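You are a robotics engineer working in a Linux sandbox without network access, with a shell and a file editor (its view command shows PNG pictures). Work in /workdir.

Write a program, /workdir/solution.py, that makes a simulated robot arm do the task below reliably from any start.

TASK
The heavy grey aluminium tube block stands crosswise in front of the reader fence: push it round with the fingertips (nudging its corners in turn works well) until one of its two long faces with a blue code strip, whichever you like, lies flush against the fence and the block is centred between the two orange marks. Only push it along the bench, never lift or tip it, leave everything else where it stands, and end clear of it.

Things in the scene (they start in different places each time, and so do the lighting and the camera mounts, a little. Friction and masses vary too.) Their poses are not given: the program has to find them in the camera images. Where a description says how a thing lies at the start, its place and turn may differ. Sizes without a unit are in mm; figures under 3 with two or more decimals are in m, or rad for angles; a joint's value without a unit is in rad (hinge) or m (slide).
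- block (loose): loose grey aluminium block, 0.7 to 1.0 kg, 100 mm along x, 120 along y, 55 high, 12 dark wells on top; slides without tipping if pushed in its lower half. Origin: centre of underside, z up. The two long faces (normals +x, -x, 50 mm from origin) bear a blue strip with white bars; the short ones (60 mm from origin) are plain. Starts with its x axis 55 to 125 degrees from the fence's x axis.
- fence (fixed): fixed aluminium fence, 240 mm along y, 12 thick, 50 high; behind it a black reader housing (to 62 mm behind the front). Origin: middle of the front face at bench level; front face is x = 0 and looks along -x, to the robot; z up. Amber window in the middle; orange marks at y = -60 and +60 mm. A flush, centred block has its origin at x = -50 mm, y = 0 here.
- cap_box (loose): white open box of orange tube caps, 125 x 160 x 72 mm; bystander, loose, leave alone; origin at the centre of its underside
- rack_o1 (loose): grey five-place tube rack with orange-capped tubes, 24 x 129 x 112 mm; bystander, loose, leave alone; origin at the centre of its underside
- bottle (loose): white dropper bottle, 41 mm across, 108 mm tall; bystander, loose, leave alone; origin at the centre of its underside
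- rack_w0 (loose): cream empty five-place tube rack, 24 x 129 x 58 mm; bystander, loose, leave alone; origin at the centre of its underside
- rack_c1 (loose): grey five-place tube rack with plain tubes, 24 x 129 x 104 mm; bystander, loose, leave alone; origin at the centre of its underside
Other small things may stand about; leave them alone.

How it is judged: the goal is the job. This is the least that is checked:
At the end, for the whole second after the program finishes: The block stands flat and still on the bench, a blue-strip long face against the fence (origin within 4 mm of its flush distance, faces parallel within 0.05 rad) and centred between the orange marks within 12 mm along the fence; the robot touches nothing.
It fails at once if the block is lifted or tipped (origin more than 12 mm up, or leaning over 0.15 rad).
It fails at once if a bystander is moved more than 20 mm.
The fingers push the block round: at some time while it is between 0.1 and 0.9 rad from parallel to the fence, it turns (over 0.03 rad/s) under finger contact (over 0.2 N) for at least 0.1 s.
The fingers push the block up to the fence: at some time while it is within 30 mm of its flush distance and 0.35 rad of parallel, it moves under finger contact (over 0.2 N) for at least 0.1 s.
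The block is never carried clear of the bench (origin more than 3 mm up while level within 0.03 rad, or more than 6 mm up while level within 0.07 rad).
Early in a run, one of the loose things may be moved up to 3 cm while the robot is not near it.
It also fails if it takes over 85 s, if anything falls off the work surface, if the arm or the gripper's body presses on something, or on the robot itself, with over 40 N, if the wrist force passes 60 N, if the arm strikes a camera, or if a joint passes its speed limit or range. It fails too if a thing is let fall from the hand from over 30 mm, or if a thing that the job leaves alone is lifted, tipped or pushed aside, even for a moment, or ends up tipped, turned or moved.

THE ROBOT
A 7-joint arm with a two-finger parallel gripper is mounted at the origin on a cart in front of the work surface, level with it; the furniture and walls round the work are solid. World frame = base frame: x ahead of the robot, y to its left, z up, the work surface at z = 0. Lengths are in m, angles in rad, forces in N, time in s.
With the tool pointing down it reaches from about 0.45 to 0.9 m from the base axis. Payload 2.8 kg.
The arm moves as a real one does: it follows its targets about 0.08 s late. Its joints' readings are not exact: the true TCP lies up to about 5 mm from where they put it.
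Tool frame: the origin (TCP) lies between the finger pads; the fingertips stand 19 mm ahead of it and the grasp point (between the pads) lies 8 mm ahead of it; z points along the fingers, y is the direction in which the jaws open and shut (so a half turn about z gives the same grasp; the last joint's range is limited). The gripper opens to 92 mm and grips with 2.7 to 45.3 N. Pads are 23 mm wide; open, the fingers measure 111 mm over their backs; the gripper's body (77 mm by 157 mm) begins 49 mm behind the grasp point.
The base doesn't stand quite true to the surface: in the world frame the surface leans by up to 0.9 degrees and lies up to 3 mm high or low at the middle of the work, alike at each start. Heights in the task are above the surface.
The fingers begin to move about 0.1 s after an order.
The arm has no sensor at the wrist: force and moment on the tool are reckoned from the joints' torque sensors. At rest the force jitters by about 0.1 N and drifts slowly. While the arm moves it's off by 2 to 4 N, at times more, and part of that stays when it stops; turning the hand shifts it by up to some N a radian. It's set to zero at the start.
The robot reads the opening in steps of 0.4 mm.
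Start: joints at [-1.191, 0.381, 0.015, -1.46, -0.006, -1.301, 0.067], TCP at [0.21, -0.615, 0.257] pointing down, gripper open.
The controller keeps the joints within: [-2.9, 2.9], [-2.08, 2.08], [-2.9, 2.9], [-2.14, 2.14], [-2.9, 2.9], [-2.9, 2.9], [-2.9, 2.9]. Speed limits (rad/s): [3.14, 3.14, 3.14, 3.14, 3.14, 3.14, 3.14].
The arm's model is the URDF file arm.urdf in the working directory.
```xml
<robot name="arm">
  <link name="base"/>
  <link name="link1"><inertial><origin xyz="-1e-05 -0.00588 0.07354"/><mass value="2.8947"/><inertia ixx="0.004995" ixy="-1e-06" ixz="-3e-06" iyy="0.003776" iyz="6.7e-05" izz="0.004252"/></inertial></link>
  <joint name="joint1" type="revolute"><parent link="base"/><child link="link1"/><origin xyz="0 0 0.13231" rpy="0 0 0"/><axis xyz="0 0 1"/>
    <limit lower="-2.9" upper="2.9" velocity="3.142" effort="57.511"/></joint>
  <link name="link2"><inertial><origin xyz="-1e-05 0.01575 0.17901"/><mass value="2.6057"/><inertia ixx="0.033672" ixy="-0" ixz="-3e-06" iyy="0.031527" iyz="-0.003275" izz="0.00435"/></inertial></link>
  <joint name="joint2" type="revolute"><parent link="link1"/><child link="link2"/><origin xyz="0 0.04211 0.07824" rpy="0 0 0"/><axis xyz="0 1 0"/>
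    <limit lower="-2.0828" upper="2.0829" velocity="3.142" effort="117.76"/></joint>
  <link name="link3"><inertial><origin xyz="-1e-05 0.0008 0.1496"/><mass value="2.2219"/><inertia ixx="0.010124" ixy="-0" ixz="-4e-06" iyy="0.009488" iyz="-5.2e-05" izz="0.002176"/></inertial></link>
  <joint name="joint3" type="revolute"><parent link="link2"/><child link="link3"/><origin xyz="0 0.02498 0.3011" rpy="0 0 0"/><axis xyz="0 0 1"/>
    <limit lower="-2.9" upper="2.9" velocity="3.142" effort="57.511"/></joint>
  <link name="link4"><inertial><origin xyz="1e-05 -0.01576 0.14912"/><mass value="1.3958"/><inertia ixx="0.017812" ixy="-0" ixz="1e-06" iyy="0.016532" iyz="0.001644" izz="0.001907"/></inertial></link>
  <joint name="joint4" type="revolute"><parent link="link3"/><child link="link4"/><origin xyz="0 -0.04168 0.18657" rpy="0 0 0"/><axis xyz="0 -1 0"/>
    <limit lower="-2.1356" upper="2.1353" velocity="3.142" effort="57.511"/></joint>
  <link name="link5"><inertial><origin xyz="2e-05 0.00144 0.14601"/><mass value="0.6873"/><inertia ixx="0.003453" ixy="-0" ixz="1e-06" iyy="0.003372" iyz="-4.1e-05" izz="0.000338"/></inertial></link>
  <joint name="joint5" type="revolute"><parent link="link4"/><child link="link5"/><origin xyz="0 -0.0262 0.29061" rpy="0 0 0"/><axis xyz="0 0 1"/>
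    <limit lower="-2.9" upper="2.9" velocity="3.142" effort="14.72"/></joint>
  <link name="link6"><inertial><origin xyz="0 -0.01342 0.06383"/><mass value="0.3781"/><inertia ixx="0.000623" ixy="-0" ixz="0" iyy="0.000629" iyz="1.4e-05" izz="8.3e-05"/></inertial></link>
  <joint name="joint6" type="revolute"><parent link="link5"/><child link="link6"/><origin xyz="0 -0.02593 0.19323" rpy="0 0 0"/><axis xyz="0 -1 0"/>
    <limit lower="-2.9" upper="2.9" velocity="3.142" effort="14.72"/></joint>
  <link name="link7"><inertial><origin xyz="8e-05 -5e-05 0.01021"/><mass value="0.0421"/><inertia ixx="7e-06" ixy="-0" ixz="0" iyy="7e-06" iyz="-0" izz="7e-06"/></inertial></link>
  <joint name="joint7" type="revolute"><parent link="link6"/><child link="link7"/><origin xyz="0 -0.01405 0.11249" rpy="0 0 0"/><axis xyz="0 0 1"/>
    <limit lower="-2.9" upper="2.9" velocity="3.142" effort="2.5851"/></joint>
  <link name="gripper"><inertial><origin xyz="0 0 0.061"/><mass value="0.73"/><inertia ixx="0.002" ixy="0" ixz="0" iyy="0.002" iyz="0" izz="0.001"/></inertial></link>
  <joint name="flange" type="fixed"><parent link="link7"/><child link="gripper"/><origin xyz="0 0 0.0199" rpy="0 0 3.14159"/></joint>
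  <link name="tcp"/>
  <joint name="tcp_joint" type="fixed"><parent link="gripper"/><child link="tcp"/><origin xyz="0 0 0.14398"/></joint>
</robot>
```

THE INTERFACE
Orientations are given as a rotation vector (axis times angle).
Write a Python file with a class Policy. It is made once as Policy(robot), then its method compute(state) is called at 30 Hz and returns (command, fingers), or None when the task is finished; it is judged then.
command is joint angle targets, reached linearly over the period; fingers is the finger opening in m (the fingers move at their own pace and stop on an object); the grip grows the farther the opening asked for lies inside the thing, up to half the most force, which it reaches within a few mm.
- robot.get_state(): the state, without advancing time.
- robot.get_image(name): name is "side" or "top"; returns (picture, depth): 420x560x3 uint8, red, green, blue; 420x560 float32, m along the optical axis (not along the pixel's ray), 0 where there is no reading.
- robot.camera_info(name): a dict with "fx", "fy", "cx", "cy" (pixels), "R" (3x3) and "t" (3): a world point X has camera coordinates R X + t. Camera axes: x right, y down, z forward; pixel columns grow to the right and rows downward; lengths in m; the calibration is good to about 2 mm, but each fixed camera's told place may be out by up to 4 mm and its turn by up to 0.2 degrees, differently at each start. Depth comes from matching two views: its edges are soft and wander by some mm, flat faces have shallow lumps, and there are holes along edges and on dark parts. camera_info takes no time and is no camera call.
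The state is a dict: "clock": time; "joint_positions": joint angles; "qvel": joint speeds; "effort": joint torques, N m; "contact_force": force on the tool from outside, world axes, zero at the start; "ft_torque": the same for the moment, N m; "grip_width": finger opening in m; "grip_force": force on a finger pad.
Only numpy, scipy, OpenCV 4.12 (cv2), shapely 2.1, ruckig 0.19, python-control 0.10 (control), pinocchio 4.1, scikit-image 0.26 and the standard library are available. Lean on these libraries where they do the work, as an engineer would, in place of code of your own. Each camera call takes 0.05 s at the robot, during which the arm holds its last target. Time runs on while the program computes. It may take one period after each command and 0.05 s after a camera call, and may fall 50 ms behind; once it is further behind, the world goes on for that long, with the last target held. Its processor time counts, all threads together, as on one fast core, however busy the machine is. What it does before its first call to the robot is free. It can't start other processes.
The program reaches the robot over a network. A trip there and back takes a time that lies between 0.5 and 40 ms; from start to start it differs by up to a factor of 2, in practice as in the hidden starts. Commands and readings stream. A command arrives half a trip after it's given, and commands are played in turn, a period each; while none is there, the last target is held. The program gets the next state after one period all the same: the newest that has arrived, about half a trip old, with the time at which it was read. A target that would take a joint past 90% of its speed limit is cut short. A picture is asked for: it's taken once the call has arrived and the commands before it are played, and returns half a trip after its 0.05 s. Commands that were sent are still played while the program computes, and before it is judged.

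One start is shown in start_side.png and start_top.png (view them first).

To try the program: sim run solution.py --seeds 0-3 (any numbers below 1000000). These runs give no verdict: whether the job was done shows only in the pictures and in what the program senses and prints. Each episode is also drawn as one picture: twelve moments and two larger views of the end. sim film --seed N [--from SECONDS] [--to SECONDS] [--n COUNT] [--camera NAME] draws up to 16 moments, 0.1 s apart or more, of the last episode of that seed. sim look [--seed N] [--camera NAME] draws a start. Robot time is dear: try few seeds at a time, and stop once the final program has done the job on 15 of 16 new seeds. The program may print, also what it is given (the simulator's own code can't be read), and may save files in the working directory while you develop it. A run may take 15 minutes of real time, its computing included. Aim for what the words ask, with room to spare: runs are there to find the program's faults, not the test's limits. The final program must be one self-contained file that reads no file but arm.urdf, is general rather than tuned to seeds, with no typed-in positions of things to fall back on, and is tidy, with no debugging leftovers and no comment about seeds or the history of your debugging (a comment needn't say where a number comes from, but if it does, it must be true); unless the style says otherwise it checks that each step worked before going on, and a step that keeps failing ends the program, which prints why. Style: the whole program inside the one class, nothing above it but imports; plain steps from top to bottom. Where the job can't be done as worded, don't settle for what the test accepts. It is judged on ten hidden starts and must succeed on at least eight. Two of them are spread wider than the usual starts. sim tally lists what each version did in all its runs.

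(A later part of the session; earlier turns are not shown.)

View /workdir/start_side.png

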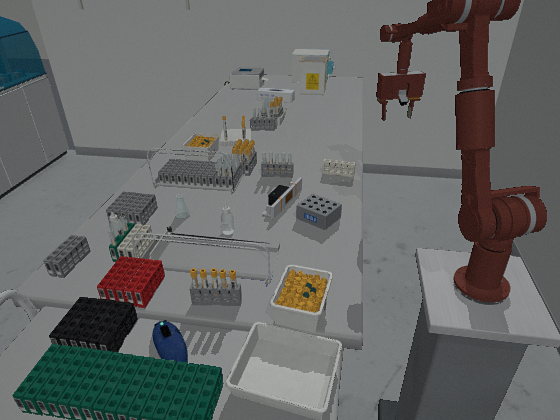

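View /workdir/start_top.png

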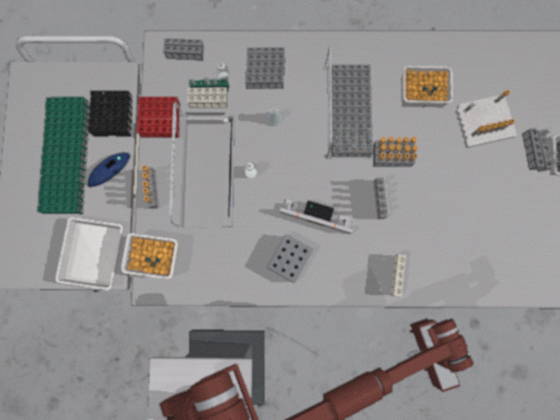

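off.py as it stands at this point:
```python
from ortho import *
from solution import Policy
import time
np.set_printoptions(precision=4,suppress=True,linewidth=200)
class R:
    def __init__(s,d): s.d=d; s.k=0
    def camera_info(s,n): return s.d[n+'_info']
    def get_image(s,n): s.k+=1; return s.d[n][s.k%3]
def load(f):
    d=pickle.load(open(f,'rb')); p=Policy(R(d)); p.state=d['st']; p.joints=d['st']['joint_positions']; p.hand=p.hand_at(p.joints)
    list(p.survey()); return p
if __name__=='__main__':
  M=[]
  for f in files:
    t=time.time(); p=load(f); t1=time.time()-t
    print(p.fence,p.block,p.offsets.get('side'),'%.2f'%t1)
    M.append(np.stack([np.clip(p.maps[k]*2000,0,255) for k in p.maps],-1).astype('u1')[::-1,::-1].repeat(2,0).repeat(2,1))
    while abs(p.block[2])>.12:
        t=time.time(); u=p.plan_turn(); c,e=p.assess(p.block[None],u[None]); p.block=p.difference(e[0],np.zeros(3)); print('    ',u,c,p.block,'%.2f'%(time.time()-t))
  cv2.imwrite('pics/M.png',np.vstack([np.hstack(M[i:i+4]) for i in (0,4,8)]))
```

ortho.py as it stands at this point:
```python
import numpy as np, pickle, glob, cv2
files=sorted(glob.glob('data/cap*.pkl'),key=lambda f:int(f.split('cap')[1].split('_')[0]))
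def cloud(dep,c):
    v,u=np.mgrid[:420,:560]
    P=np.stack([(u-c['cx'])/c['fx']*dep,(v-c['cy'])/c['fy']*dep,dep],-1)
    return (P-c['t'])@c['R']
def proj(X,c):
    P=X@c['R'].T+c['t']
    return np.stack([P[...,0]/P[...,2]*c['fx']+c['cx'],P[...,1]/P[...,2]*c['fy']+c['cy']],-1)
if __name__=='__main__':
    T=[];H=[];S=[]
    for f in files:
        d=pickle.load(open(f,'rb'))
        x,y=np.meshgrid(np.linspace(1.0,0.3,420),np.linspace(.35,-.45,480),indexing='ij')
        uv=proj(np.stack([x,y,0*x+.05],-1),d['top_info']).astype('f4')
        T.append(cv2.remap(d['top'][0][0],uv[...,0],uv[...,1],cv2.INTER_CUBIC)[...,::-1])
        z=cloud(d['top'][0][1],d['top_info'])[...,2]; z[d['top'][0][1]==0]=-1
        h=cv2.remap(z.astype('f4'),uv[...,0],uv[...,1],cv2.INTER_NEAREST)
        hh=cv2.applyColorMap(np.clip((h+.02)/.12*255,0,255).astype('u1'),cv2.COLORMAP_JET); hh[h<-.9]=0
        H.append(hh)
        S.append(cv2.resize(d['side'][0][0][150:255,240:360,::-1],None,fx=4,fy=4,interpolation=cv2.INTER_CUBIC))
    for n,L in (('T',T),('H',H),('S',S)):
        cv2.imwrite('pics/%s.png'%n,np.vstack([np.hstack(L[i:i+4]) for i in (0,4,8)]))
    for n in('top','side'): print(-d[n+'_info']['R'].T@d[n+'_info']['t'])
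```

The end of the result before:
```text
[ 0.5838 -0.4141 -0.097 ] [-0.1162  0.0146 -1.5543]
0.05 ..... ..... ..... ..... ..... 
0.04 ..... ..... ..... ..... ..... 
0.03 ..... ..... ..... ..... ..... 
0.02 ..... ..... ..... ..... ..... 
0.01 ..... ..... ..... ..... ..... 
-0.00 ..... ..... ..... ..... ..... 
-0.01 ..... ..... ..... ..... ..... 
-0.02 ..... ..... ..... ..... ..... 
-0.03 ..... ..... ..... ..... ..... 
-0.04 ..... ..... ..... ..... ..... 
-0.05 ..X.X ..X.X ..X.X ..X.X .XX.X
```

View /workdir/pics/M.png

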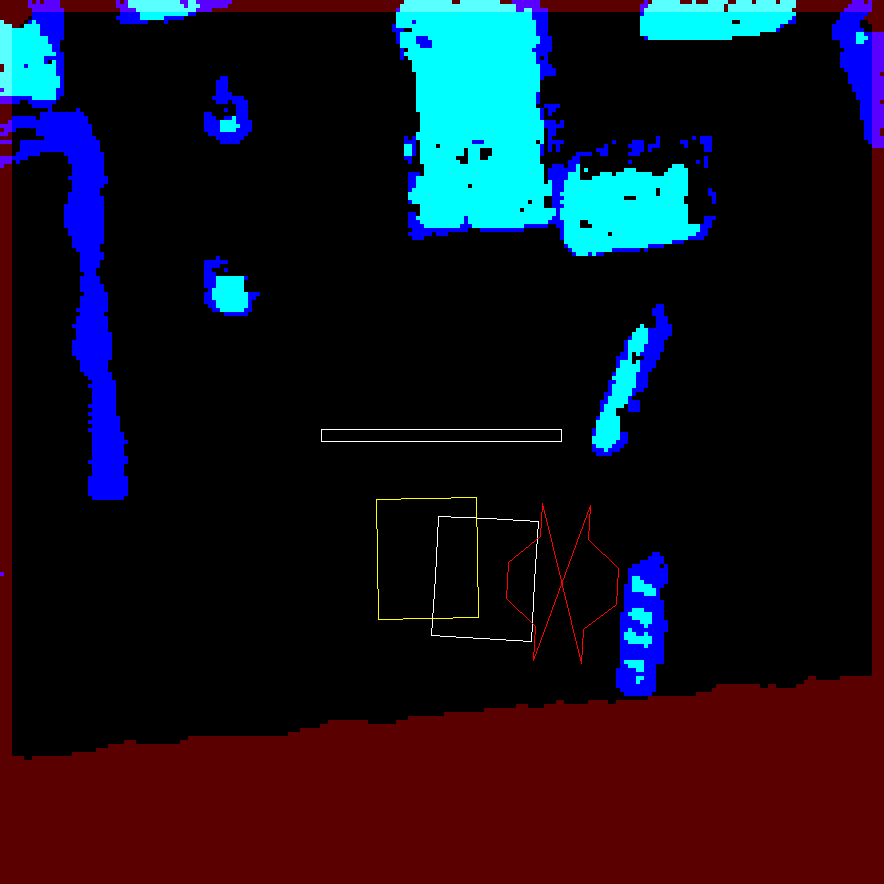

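```bash
cd /workdir; cat > a8.py <<'E'
from ortho import *
from scipy import ndimage as ni
for f in files:
    d=pickle.load(open(f,'rb')); dep=d['top'][0][1]; P=cloud(dep,d['top_info']); ok=dep>0
    m=ok&(P[...,0]>.33)&(P[...,0]<.78)&(P[...,1]<-.47)&(P[...,1]>-.8)
    z0=np.median(P[m][:,2]); h=np.where(ok,P[...,2]-z0,0); h=ni.median_filter(h,3)
    lab,n=ni.label(m&(h>.02)); out=[]
    for k in range(1,n+1):
        q=lab==k
        if q.sum()>120 and h[q].max()<.2: out.append((round(P[q][:,0].mean(),2),np.round(np.percentile(h[q],[50,80,100])*1000).tolist()))
    print(sorted((float(a),b) for a,b in out))
E
python a8.py
```

```text
[(0.39, [42.0, 48.0, 56.0]), (0.64, [52.0, 62.0, 73.0]), (0.77, [58.0, 79.0, 100.0])]
[(0.43, [39.0, 45.0, 53.0]), (0.64, [52.0, 63.0, 76.0]), (0.77, [50.0, 63.0, 95.0])]
[(0.4, [42.0, 48.0, 55.0]), (0.6, [56.0, 65.0, 75.0]), (0.77, [61.0, 79.0, 98.0])]
[(0.41, [38.0, 45.0, 51.0]), (0.57, [49.0, 60.0, 76.0]), (0.77, [52.0, 72.0, 100.0])]
[(0.41, [40.0, 46.0, 56.0]), (0.6, [54.0, 65.0, 79.0]), (0.77, [63.0, 83.0, 100.0])]
[(0.39, [38.0, 43.0, 51.0]), (0.6, [54.0, 64.0, 75.0]), (0.77, [56.0, 79.0, 99.0])]
[(0.41, [39.0, 45.0, 52.0]), (0.62, [55.0, 65.0, 77.0]), (0.77, [53.0, 66.0, 99.0])]
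[(0.43, [39.0, 45.0, 52.0]), (0.56, [51.0, 61.0, 75.0]), (0.77, [55.0, 72.0, 94.0])]
[(0.39, [39.0, 45.0, 54.0]), (0.61, [53.0, 66.0, 79.0]), (0.77, [61.0, 84.0, 101.0])]
[(0.41, [40.0, 45.0, 55.0]), (0.59, [49.0, 60.0, 73.0]), (0.77, [60.0, 82.0, 101.0])]
[(0.39, [41.0, 46.0, 53.0]), (0.56, [52.0, 63.0, 78.0]), (0.77, [60.0, 84.0, 100.0])]
[(0.43, [39.0, 45.0, 55.0]), (0.65, [52.0, 65.0, 77.0]), (0.77, [55.0, 74.0, 104.0])]
[(0.39, [39.0, 45.0, 57.0]), (0.59, [34.0, 43.0, 46.0]), (0.62, [52.0, 64.0, 75.0]), (0.77, [61.0, 83.0, 100.0])]
```

```bash
cd /workdir; sim run solution.py --seeds 114,200-203 | grep -v -e printed -e drawn
```

```text
seed 114: ran (43.6 s, 0.28 s of it while the program computed)
  peaks (forces smoothed over 0.04 s; joint_speed as a share of its limit): {'wrist_N': 14.81, 'joint_speed': 0.65}
    Done: block 0.7 mm from flush, -0.1 mm off centre, -0.001 rad from parallel
seed 200: ran (37.04 s, 0.24 s of it while the program computed)
  peaks (forces smoothed over 0.04 s; joint_speed as a share of its limit): {'wrist_N': 14.31, 'joint_speed': 0.57}
    Done: block 0.6 mm from flush, -3.3 mm off centre, -0.003 rad from parallel
seed 201: ran (36.36 s, 0.19 s of it while the program computed)
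  peaks (forces smoothed over 0.04 s; joint_speed as a share of its limit): {'wrist_N': 14.04, 'joint_speed': 0.58}
    Done: block 0.5 mm from flush, -0.9 mm off centre, 0.001 rad from parallel
seed 202: ran (34.22 s, 0.17 s of it while the program computed)
  peaks (forces smoothed over 0.04 s; joint_speed as a share of its limit): {'wrist_N': 14.17, 'joint_speed': 0.71}
    Done: block 0.9 mm from flush, -0.6 mm off centre, -0.000 rad from parallel
seed 203: ran (29.78 s, 0.17 s of it while the program computed)
  peaks (forces smoothed over 0.04 s; joint_speed as a share of its limit): {'wrist_N': 14.08, 'joint_speed': 0.47}
    Done: block 0.7 mm from flush, 2.5 mm off centre, -0.001 rad from parallel
5 run
```

```bash
cd /workdir; sim run solution.py --seeds 204-209 | grep -v -e printed -e drawn; sim run solution.py --seeds 210-215 | grep -v -e printed -e drawn
cat > a9.py <<'E'
import cv2,glob,numpy as np
T=[];D=[]
for s in range(200,216):
    im=cv2.imread(glob.glob('pics/film_*_%d.png'%s)[0])
    T.append(cv2.resize(im[830:1010,230:470],None,fx=2,fy=2,interpolation=cv2.INTER_CUBIC)); cv2.putText(T[-1],str(s),(5,22),0,.8,(0,0,255),2)
    a=im[30:200,20:230].mean(2); b=im[480:650,920:1130].mean(2)
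    D.append(cv2.resize(np.stack([a,b,b],-1).astype('u1'),None,fx=2.2,fy=2.2,interpolation=cv2.INTER_CUBIC))
for n,L in(('T',T),('D',D)): cv2.imwrite('pics/%s.png'%n,np.vstack([np.hstack(L[i:i+4]) for i in range(0,16,4)]))
E
python a9.py; sim tally
```

View /workdir/pics/T.png

View /workdir/pics/D.png

```text
seed 204: ran (35.6 s, 0.25 s of it while the program computed)
  peaks (forces smoothed over 0.04 s; joint_speed as a share of its limit): {'wrist_N': 13.67, 'joint_speed': 0.47}
    Done: block 0.7 mm from flush, -0.2 mm off centre, -0.000 rad from parallel
seed 205: ran (20.6 s, 0.13 s of it while the program computed)
  peaks (forces smoothed over 0.04 s; joint_speed as a share of its limit): {'wrist_N': 12.93, 'joint_speed': 0.43}
    Done: block 0.5 mm from flush, 1.4 mm off centre, 0.003 rad from parallel
seed 206: ran (27.29 s, 0.36 s of it while the program computed)
  peaks (forces smoothed over 0.04 s; joint_speed as a share of its limit): {'wrist_N': 14.57, 'joint_speed': 0.28}
    Done: block 0.4 mm from flush, 2.6 mm off centre, 0.001 rad from parallel
seed 207: ran (36.03 s, 0.24 s of it while the program computed)
  peaks (forces smoothed over 0.04 s; joint_speed as a share of its limit): {'wrist_N': 12.87, 'joint_speed': 0.58}
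    Done: block 1.0 mm from flush, 0.5 mm off centre, -0.000 rad from parallel
seed 208: ran (31.51 s, 0.18 s of it while the program computed)
  peaks (forces smoothed over 0.04 s; joint_speed as a share of its limit): {'wrist_N': 14.17, 'joint_speed': 0.62}
    Done: block 0.3 mm from flush, -4.2 mm off centre, 0.002 rad from parallel
seed 209: ran (34.64 s, 0.23 s of it while the program computed)
  peaks (forces smoothed over 0.04 s; joint_speed as a share of its limit): {'wrist_N': 14.5, 'joint_speed': 0.5}
    Done: block 0.3 mm from flush, -0.7 mm off centre, -0.002 rad from parallel
6 run
seed 210: ran (37.86 s, 0.27 s of it while the program computed)
  peaks (forces smoothed over 0.04 s; joint_speed as a share of its limit): {'wrist_N': 13.87, 'joint_speed': 0.69}
    Done: block 0.5 mm from flush, 0.8 mm off centre, -0.000 rad from parallel
seed 211: ran (34.05 s, 0.25 s of it while the program computed)
  peaks (forces smoothed over 0.04 s; joint_speed as a share of its limit): {'wrist_N': 13.89, 'joint_speed': 0.5}
    Done: block 0.8 mm from flush, -0.6 mm off centre, -0.001 rad from parallel
seed 212: ran (36.54 s, 0.28 s of it while the program computed)
  peaks (forces smoothed over 0.04 s; joint_speed as a share of its limit): {'wrist_N': 13.99, 'joint_speed': 0.74}
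    Done: block -0.1 mm from flush, 0.4 mm off centre, -0.000 rad from parallel
seed 213: ran (37.48 s, 0.27 s of it while the program computed)
  peaks (forces smoothed over 0.04 s; joint_speed as a share of its limit): {'wrist_N': 15.35, 'joint_speed': 0.59}
    Done: block 0.1 mm from flush, -0.7 mm off centre, -0.003 rad from parallel
seed 214: ran (25.02 s, 0.16 s of it while the program computed)
  peaks (forces smoothed over 0.04 s; joint_speed as a share of its limit): {'wrist_N': 2.34, 'joint_speed': 0.73}
    Stopped: no room for the next push: block 16.0 mm from flush, 1.0 mm off centre, -0.002 rad from parallel
seed 215: ran (28.52 s, 0.25 s of it while the program computed)
  peaks (forces smoothed over 0.04 s; joint_speed as a share of its limit): {'wrist_N': 14.82, 'joint_speed': 0.33}
    Done: block 0.6 mm from flush, -0.9 mm off centre, -0.005 rad from parallel
6 run
version 1, cap.py: 13 runs, on seeds 0-11,114; peak wrist force 0 N, highest fall 0 mm, largest shift of a thing to be left alone 0 mm
version 2, e1.py: 1 runs, on seeds 2; peak wrist force 2 N, highest fall 0 mm, largest shift of a thing to be left alone 0 mm
version 3, dbg.py: 3 runs, on seeds 0-2; peak wrist force 16 N, highest fall 0 mm, largest shift of a thing to be left alone 0 mm
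version 4, dbg.py: 6 runs, on seeds 6-11; peak wrist force 14 N, highest fall 0 mm, largest shift of a thing to be left alone 0 mm
version 5, st.py: 3 runs, on seeds 1,6-7; peak wrist force 26 N, highest fall 0 mm, largest shift of a thing to be left alone 0 mm
version 6, solution.py: 16 runs, on seeds 100-115; peak wrist force 15 N, highest fall 0 mm, largest shift of a thing to be left alone 0 mm
version 7, solution.py as it stands: 17 runs, on seeds 114,200-215; peak wrist force 15 N, highest fall 0 mm, largest shift of a thing to be left alone 0 mm
```

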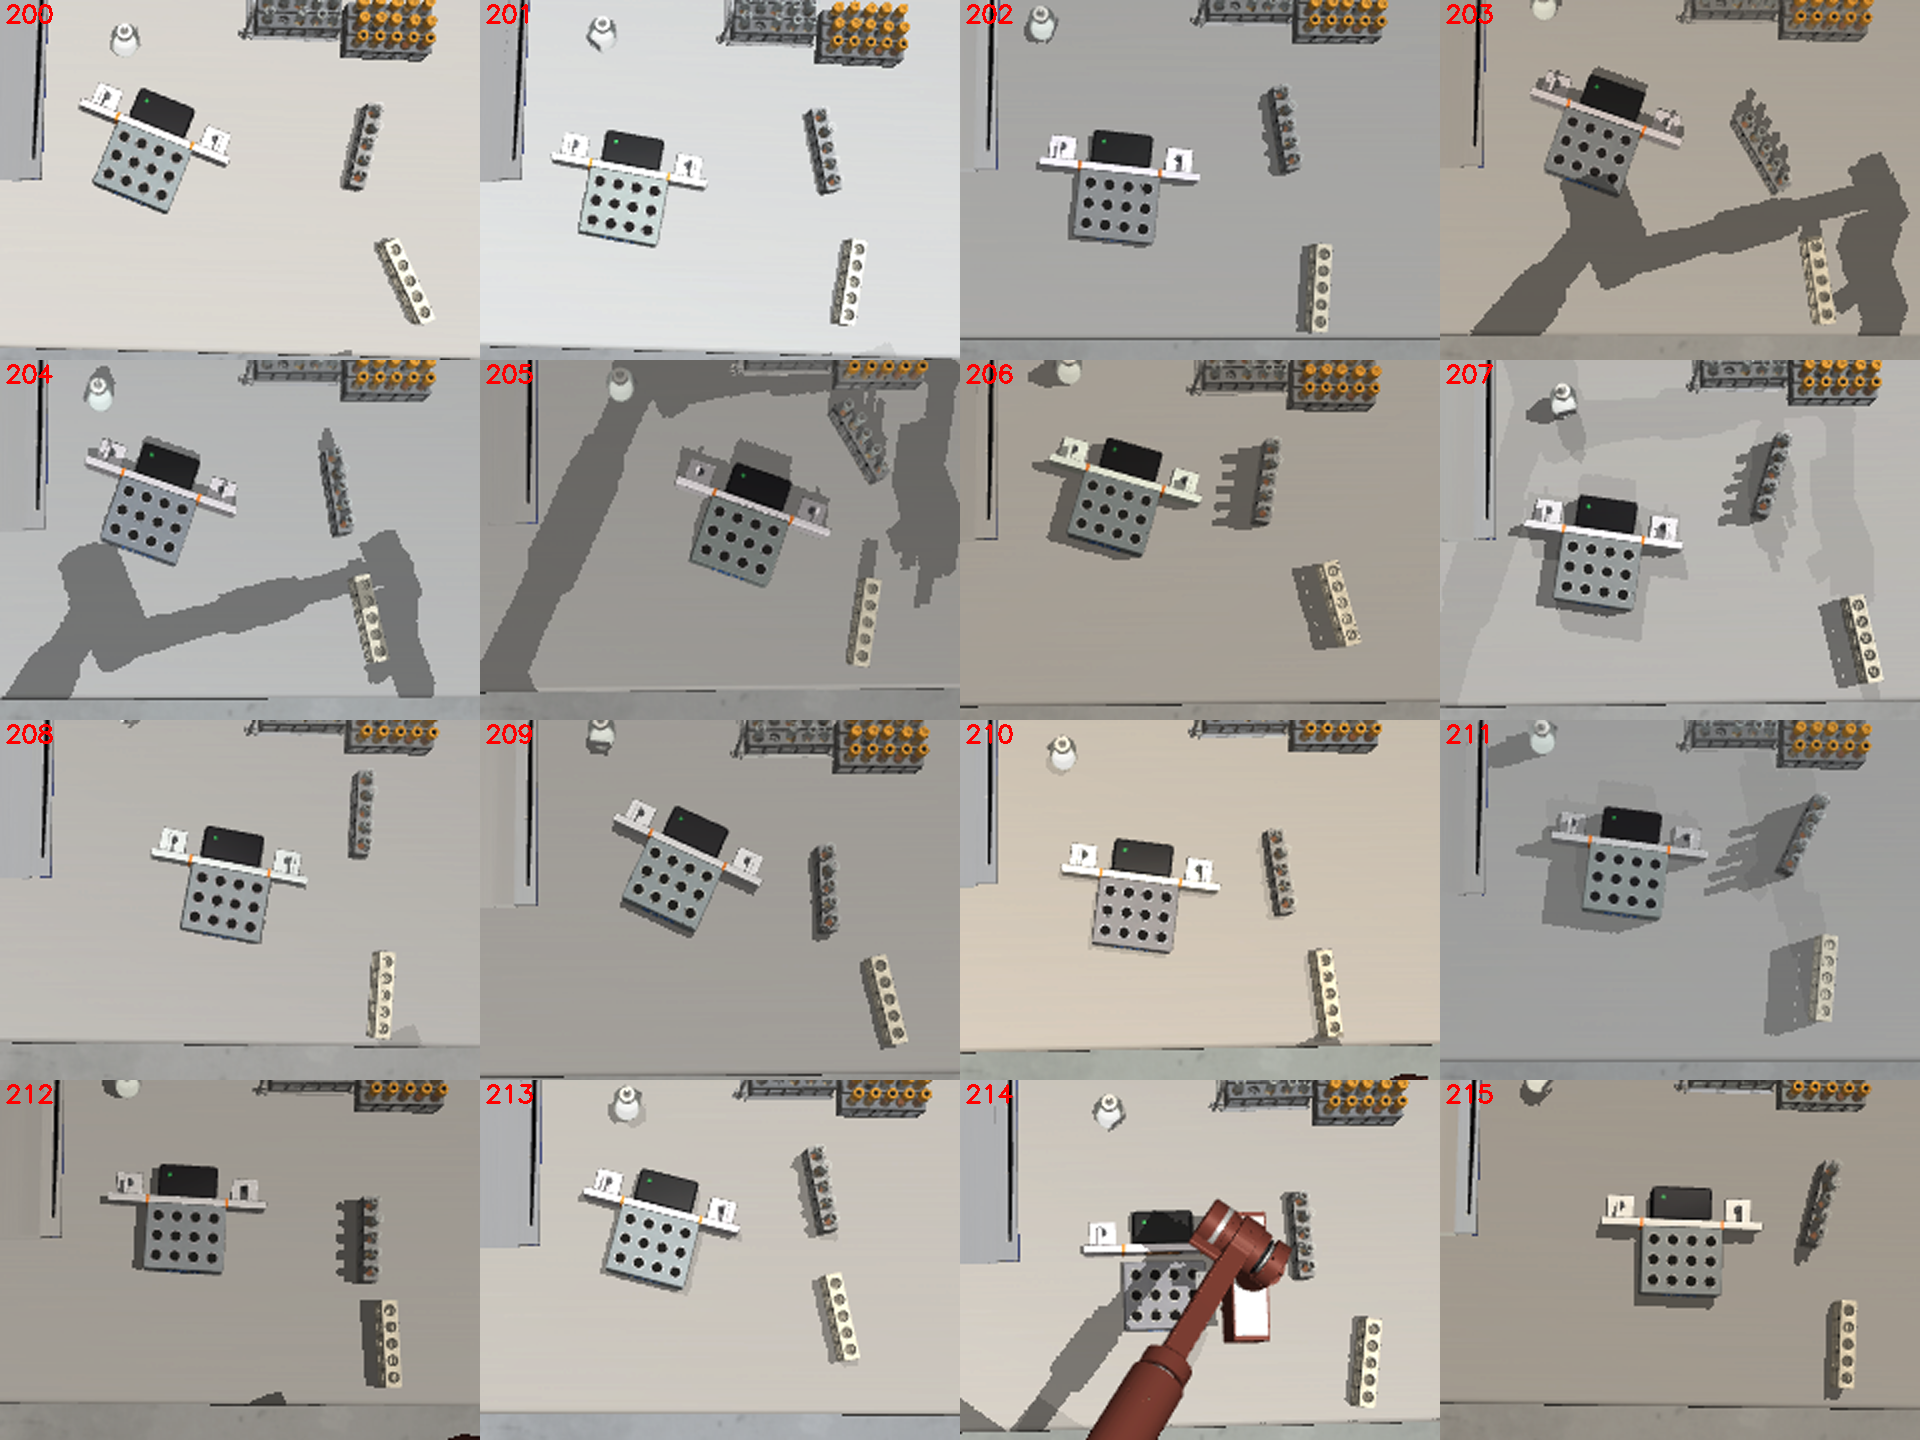

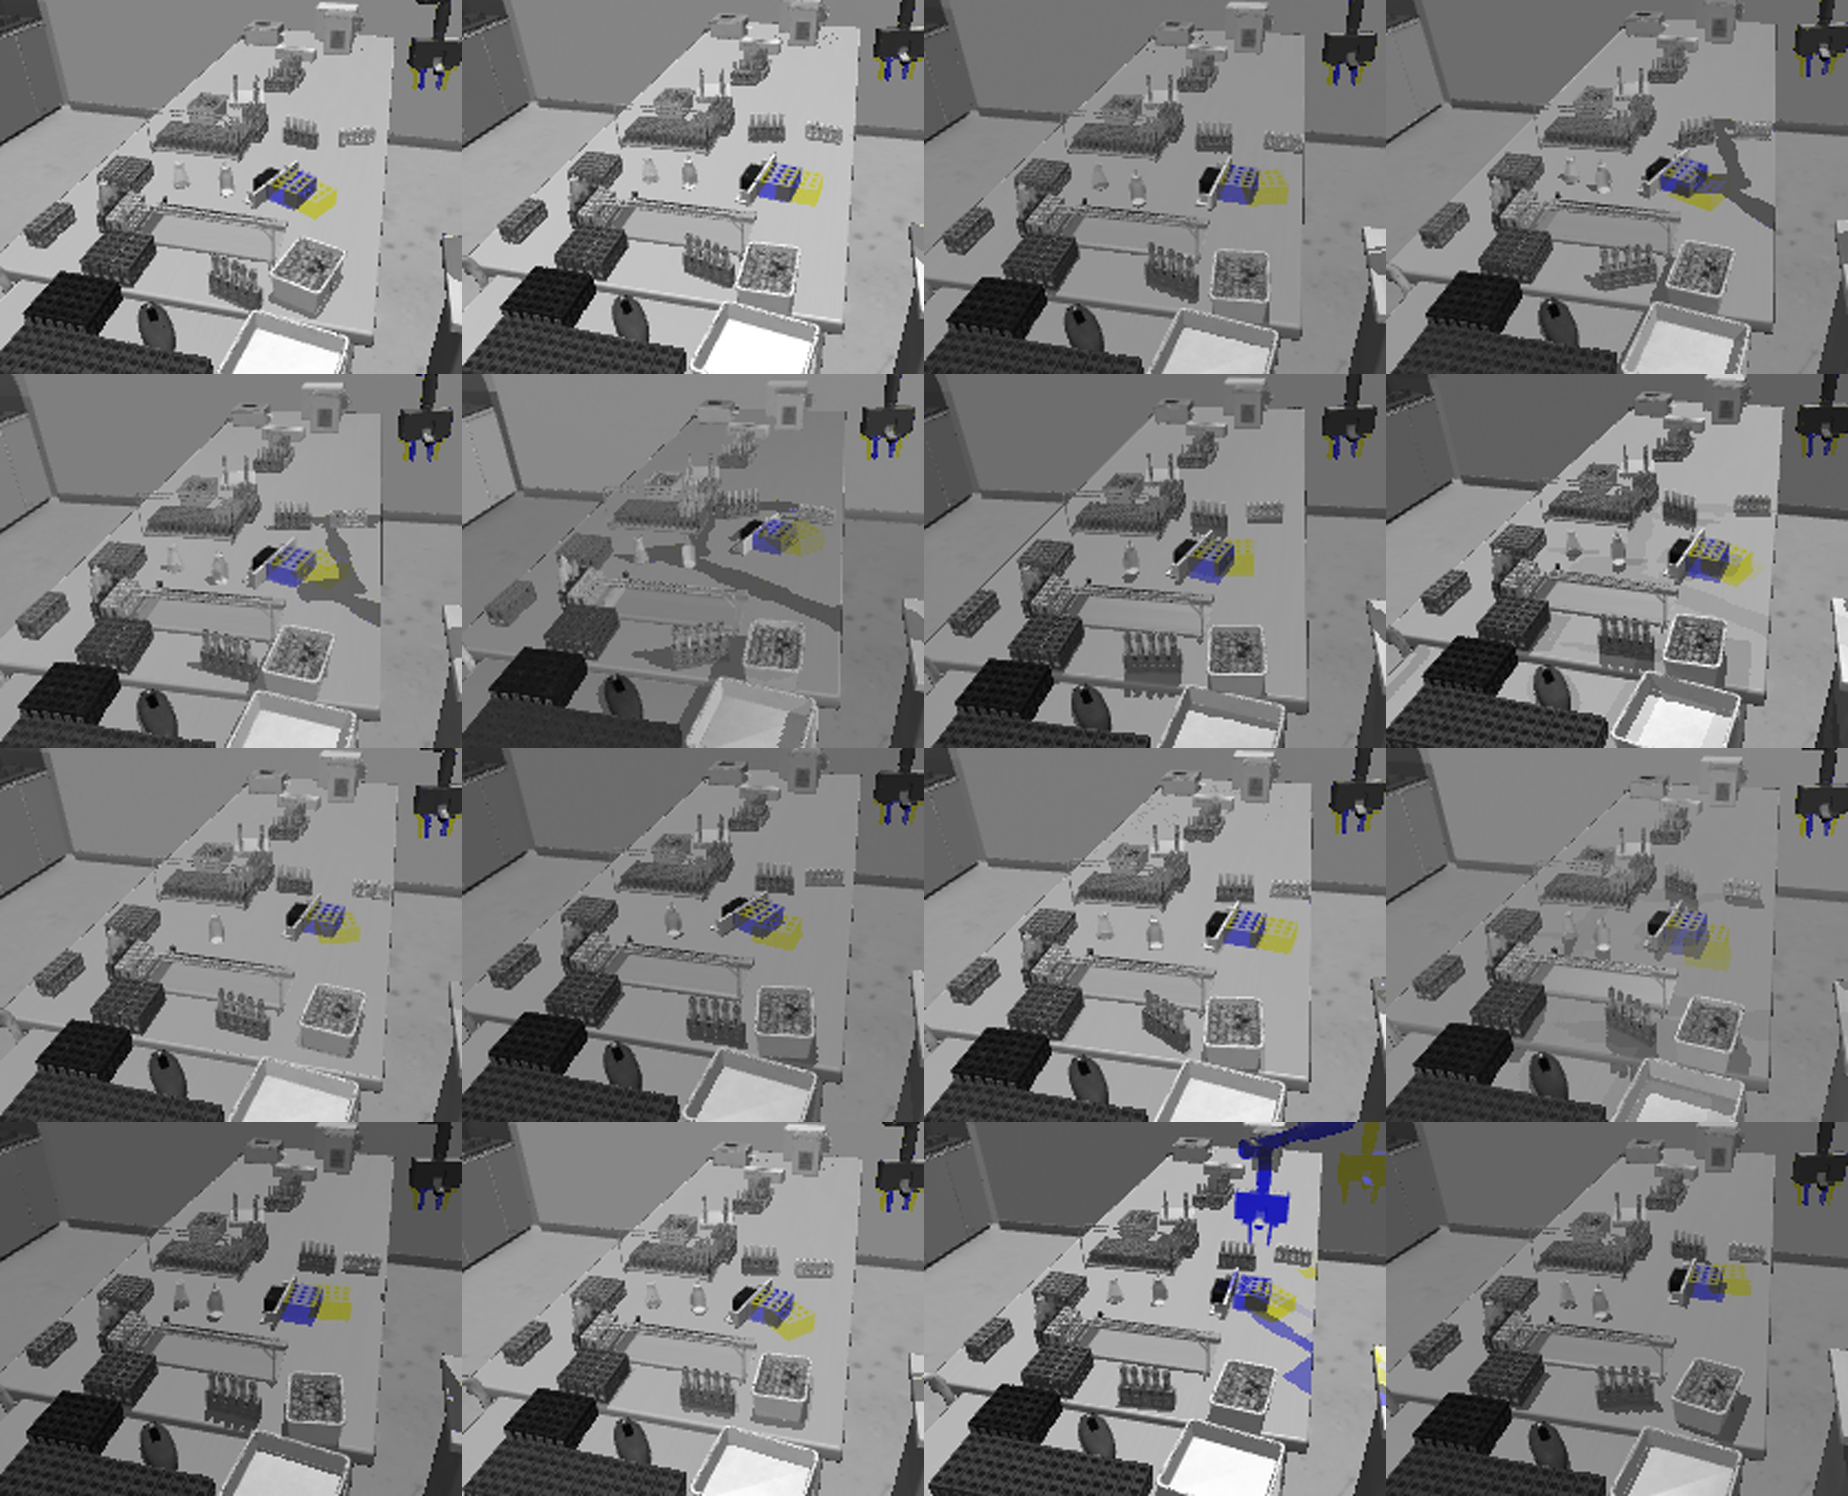

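```bash
cd /workdir; cat > a10.py <<'E'
from off import *
import shapely
from scipy import ndimage as ni
def check(p,dep,tag):
    p.map_bench(dep); g=p.maps['things']==0
    ij=np.argwhere(g)*p.MAP_CELL-p.MAP_HALF
    blk=shapely.Polygon(p.place(p.block,p.OUTLINE*p.BLOCK_HALF)); fe=shapely.box(0,-.12,.062,.12)
    lab,n=ni.label(g,np.ones((3,3))); out=[]
    for k in range(1,n+1):
        q=np.argwhere(lab==k)*p.MAP_CELL-p.MAP_HALF; c=q.mean(0)
        if -.35<c[0]<.08 and abs(c[1])<.17 and len(q)<100: out.append((c.round(3),len(q),'blk %.3f'%blk.distance(shapely.MultiPoint(q)),'tall' if (p.maps['tall things'][lab==k]==0).any() else ''))
    # extent of the raw blobs beyond the models
    info=p.robot.camera_info('top'); P=cloud(dep,info)[dep>0]; xy=p.place((0,0,-p.fence[2]),P[:,:2]-p.fence[:2]); m=(abs(xy[:,1])<.14)&(xy[:,0]>-.26)&(xy[:,0]<0)&(P[:,2]>-.03)
    h=P[m,2]-np.median(P[m,2]); d=shapely.distance(blk.union(fe),shapely.points(xy[m][h>.011]))
    print(tag,'extent',np.sort(d)[-8:][::3].round(3),'edge %.3f'%p.distance('edge',np.array([[[[-.066,0]]]]))[0],out)
for f in files:
    p=load(f)
    for k in range(3): check(p,p.robot.d['top'][k][1],f[5:10])
for f in glob.glob('data/run_*'):
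    d=pickle.load(open(f,'rb')); p=Policy(R(d)); p.fence=d['fence']; p.block=d['block']; check(p,d['top'][1],f[5:])
E
python a10.py
```

View /workdir/pics/film_55_214.png

```bash
cd /workdir; ls pics/*214*
```

```text
cap0_ extent [0.023 0.034 0.101] edge 0.209 []
cap0_ extent [0.01  0.042 0.108] edge 0.208 []
cap0_ extent [0.011 0.013 0.02 ] edge 0.211 []
cap1_ extent [0.018 0.036 0.08 ] edge 0.269 []
cap1_ extent [0.026 0.038 0.05 ] edge 0.267 []
cap1_ extent [0.013 0.031 0.096] edge 0.270 []
cap2_ extent [0.01  0.01  0.038] edge 0.260 []
cap2_ extent [0.031 0.041 0.081] edge 0.260 []
cap2_ extent [0.009 0.011 0.027] edge 0.261 []
cap3_ extent [0.058 0.09  0.109] edge 0.225 []
cap3_ extent [0.009 0.014 0.058] edge 0.225 []
cap3_ extent [0.011 0.038 0.085] edge 0.225 []
cap4_ extent [0.02  0.09  0.111] edge 0.227 []
cap4_ extent [0.101 0.104 0.109] edge 0.227 [(array([-0.236, -0.128]), 1, 'blk 0.103', ''), (array([-0.226, -0.134]), 4, 'blk 0.102', '')]
cap4_ extent [0.1   0.106 0.113] edge 0.230 [(array([-0.236, -0.14 ]), 1, 'blk 0.114', '')]
cap5_ extent [0.013 0.015 0.032] edge 0.251 []
cap5_ extent [0.014 0.018 0.078] edge 0.251 []
cap5_ extent [0.012 0.018 0.085] edge 0.251 []
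cap6_ extent [0.013 0.051 0.061] edge 0.229 []
cap6_ extent [0.061 0.074 0.086] edge 0.227 []
cap6_ extent [0.049 0.056 0.084] edge 0.225 []
cap7_ extent [0.015 0.017 0.036] edge 0.186 []
cap7_ extent [0.015 0.018 0.042] edge 0.186 []
cap7_ extent [0.038 0.06  0.082] edge 0.186 []
cap8_ extent [0.053 0.087 0.123] edge 0.249 []
cap8_ extent [0.021 0.041 0.06 ] edge 0.251 []
cap8_ extent [0.016 0.03  0.084] edge 0.249 []
cap9_ extent [0.053 0.065 0.077] edge 0.188 [(array([-0.224, -0.012]), 1, 'blk 0.056', '')]
cap9_ extent [0.015 0.017 0.053] edge 0.184 []
cap9_ extent [0.052 0.067 0.072] edge 0.184 [(array([-0.02 , -0.128]), 1, 'blk 0.068', '')]
cap10 extent [0.008 0.01  0.027] edge 0.151 []
cap10 extent [0.009 0.01  0.021] edge 0.156 []
cap10 extent [0.027 0.036 0.042] edge 0.152 [(array([-0.244,  0.05 ]), 2, 'blk 0.041', '')]
cap11 extent [0.047 0.058 0.07 ] edge 0.187 []
cap11 extent [0.019 0.059 0.093] edge 0.184 []
cap11 extent [0.014 0.057 0.132] edge 0.184 []
cap12 extent [0.055 0.064 0.083] edge 0.207 [(array([-0.166, -0.076]), 2, 'blk 0.040', ''), (array([-0.153, -0.075]), 4, 'blk 0.036', '')]
cap12 extent [0.041 0.05  0.084] edge 0.208 []
cap12 extent [0.032 0.069 0.08 ] edge 0.205 []
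run_235183.pkl extent [0.044 0.083 0.11 ] edge 0.152 []
run_223451.pkl extent [0.096 0.131 0.134] edge 0.184 [(array([-0.236, -0.012]), 1, 'blk 0.135', '')]
run_234300.pkl extent [0.085 0.101 0.134] edge 0.251 []
run_244024.pkl extent [0.034 0.09  0.108] edge 0.186 []
run_254416.pkl extent [0.131 0.131 0.132] edge 0.000 [(array([-0.177,  0.024]), 11, 'blk 0.062', 'tall'), (array([-0.168,  0.004]), 1, 'blk 0.066', '')]
run_222976.pkl extent [0.009 0.01  0.122] edge 0.184 []
run_226658.pkl extent [0.078 0.092 0.14 ] edge 0.260 []
```

```text
The path /workdir/pics/film_55_214.png does not exist. Please provide a valid path.
```

```text
pics/film_59_214.png
```

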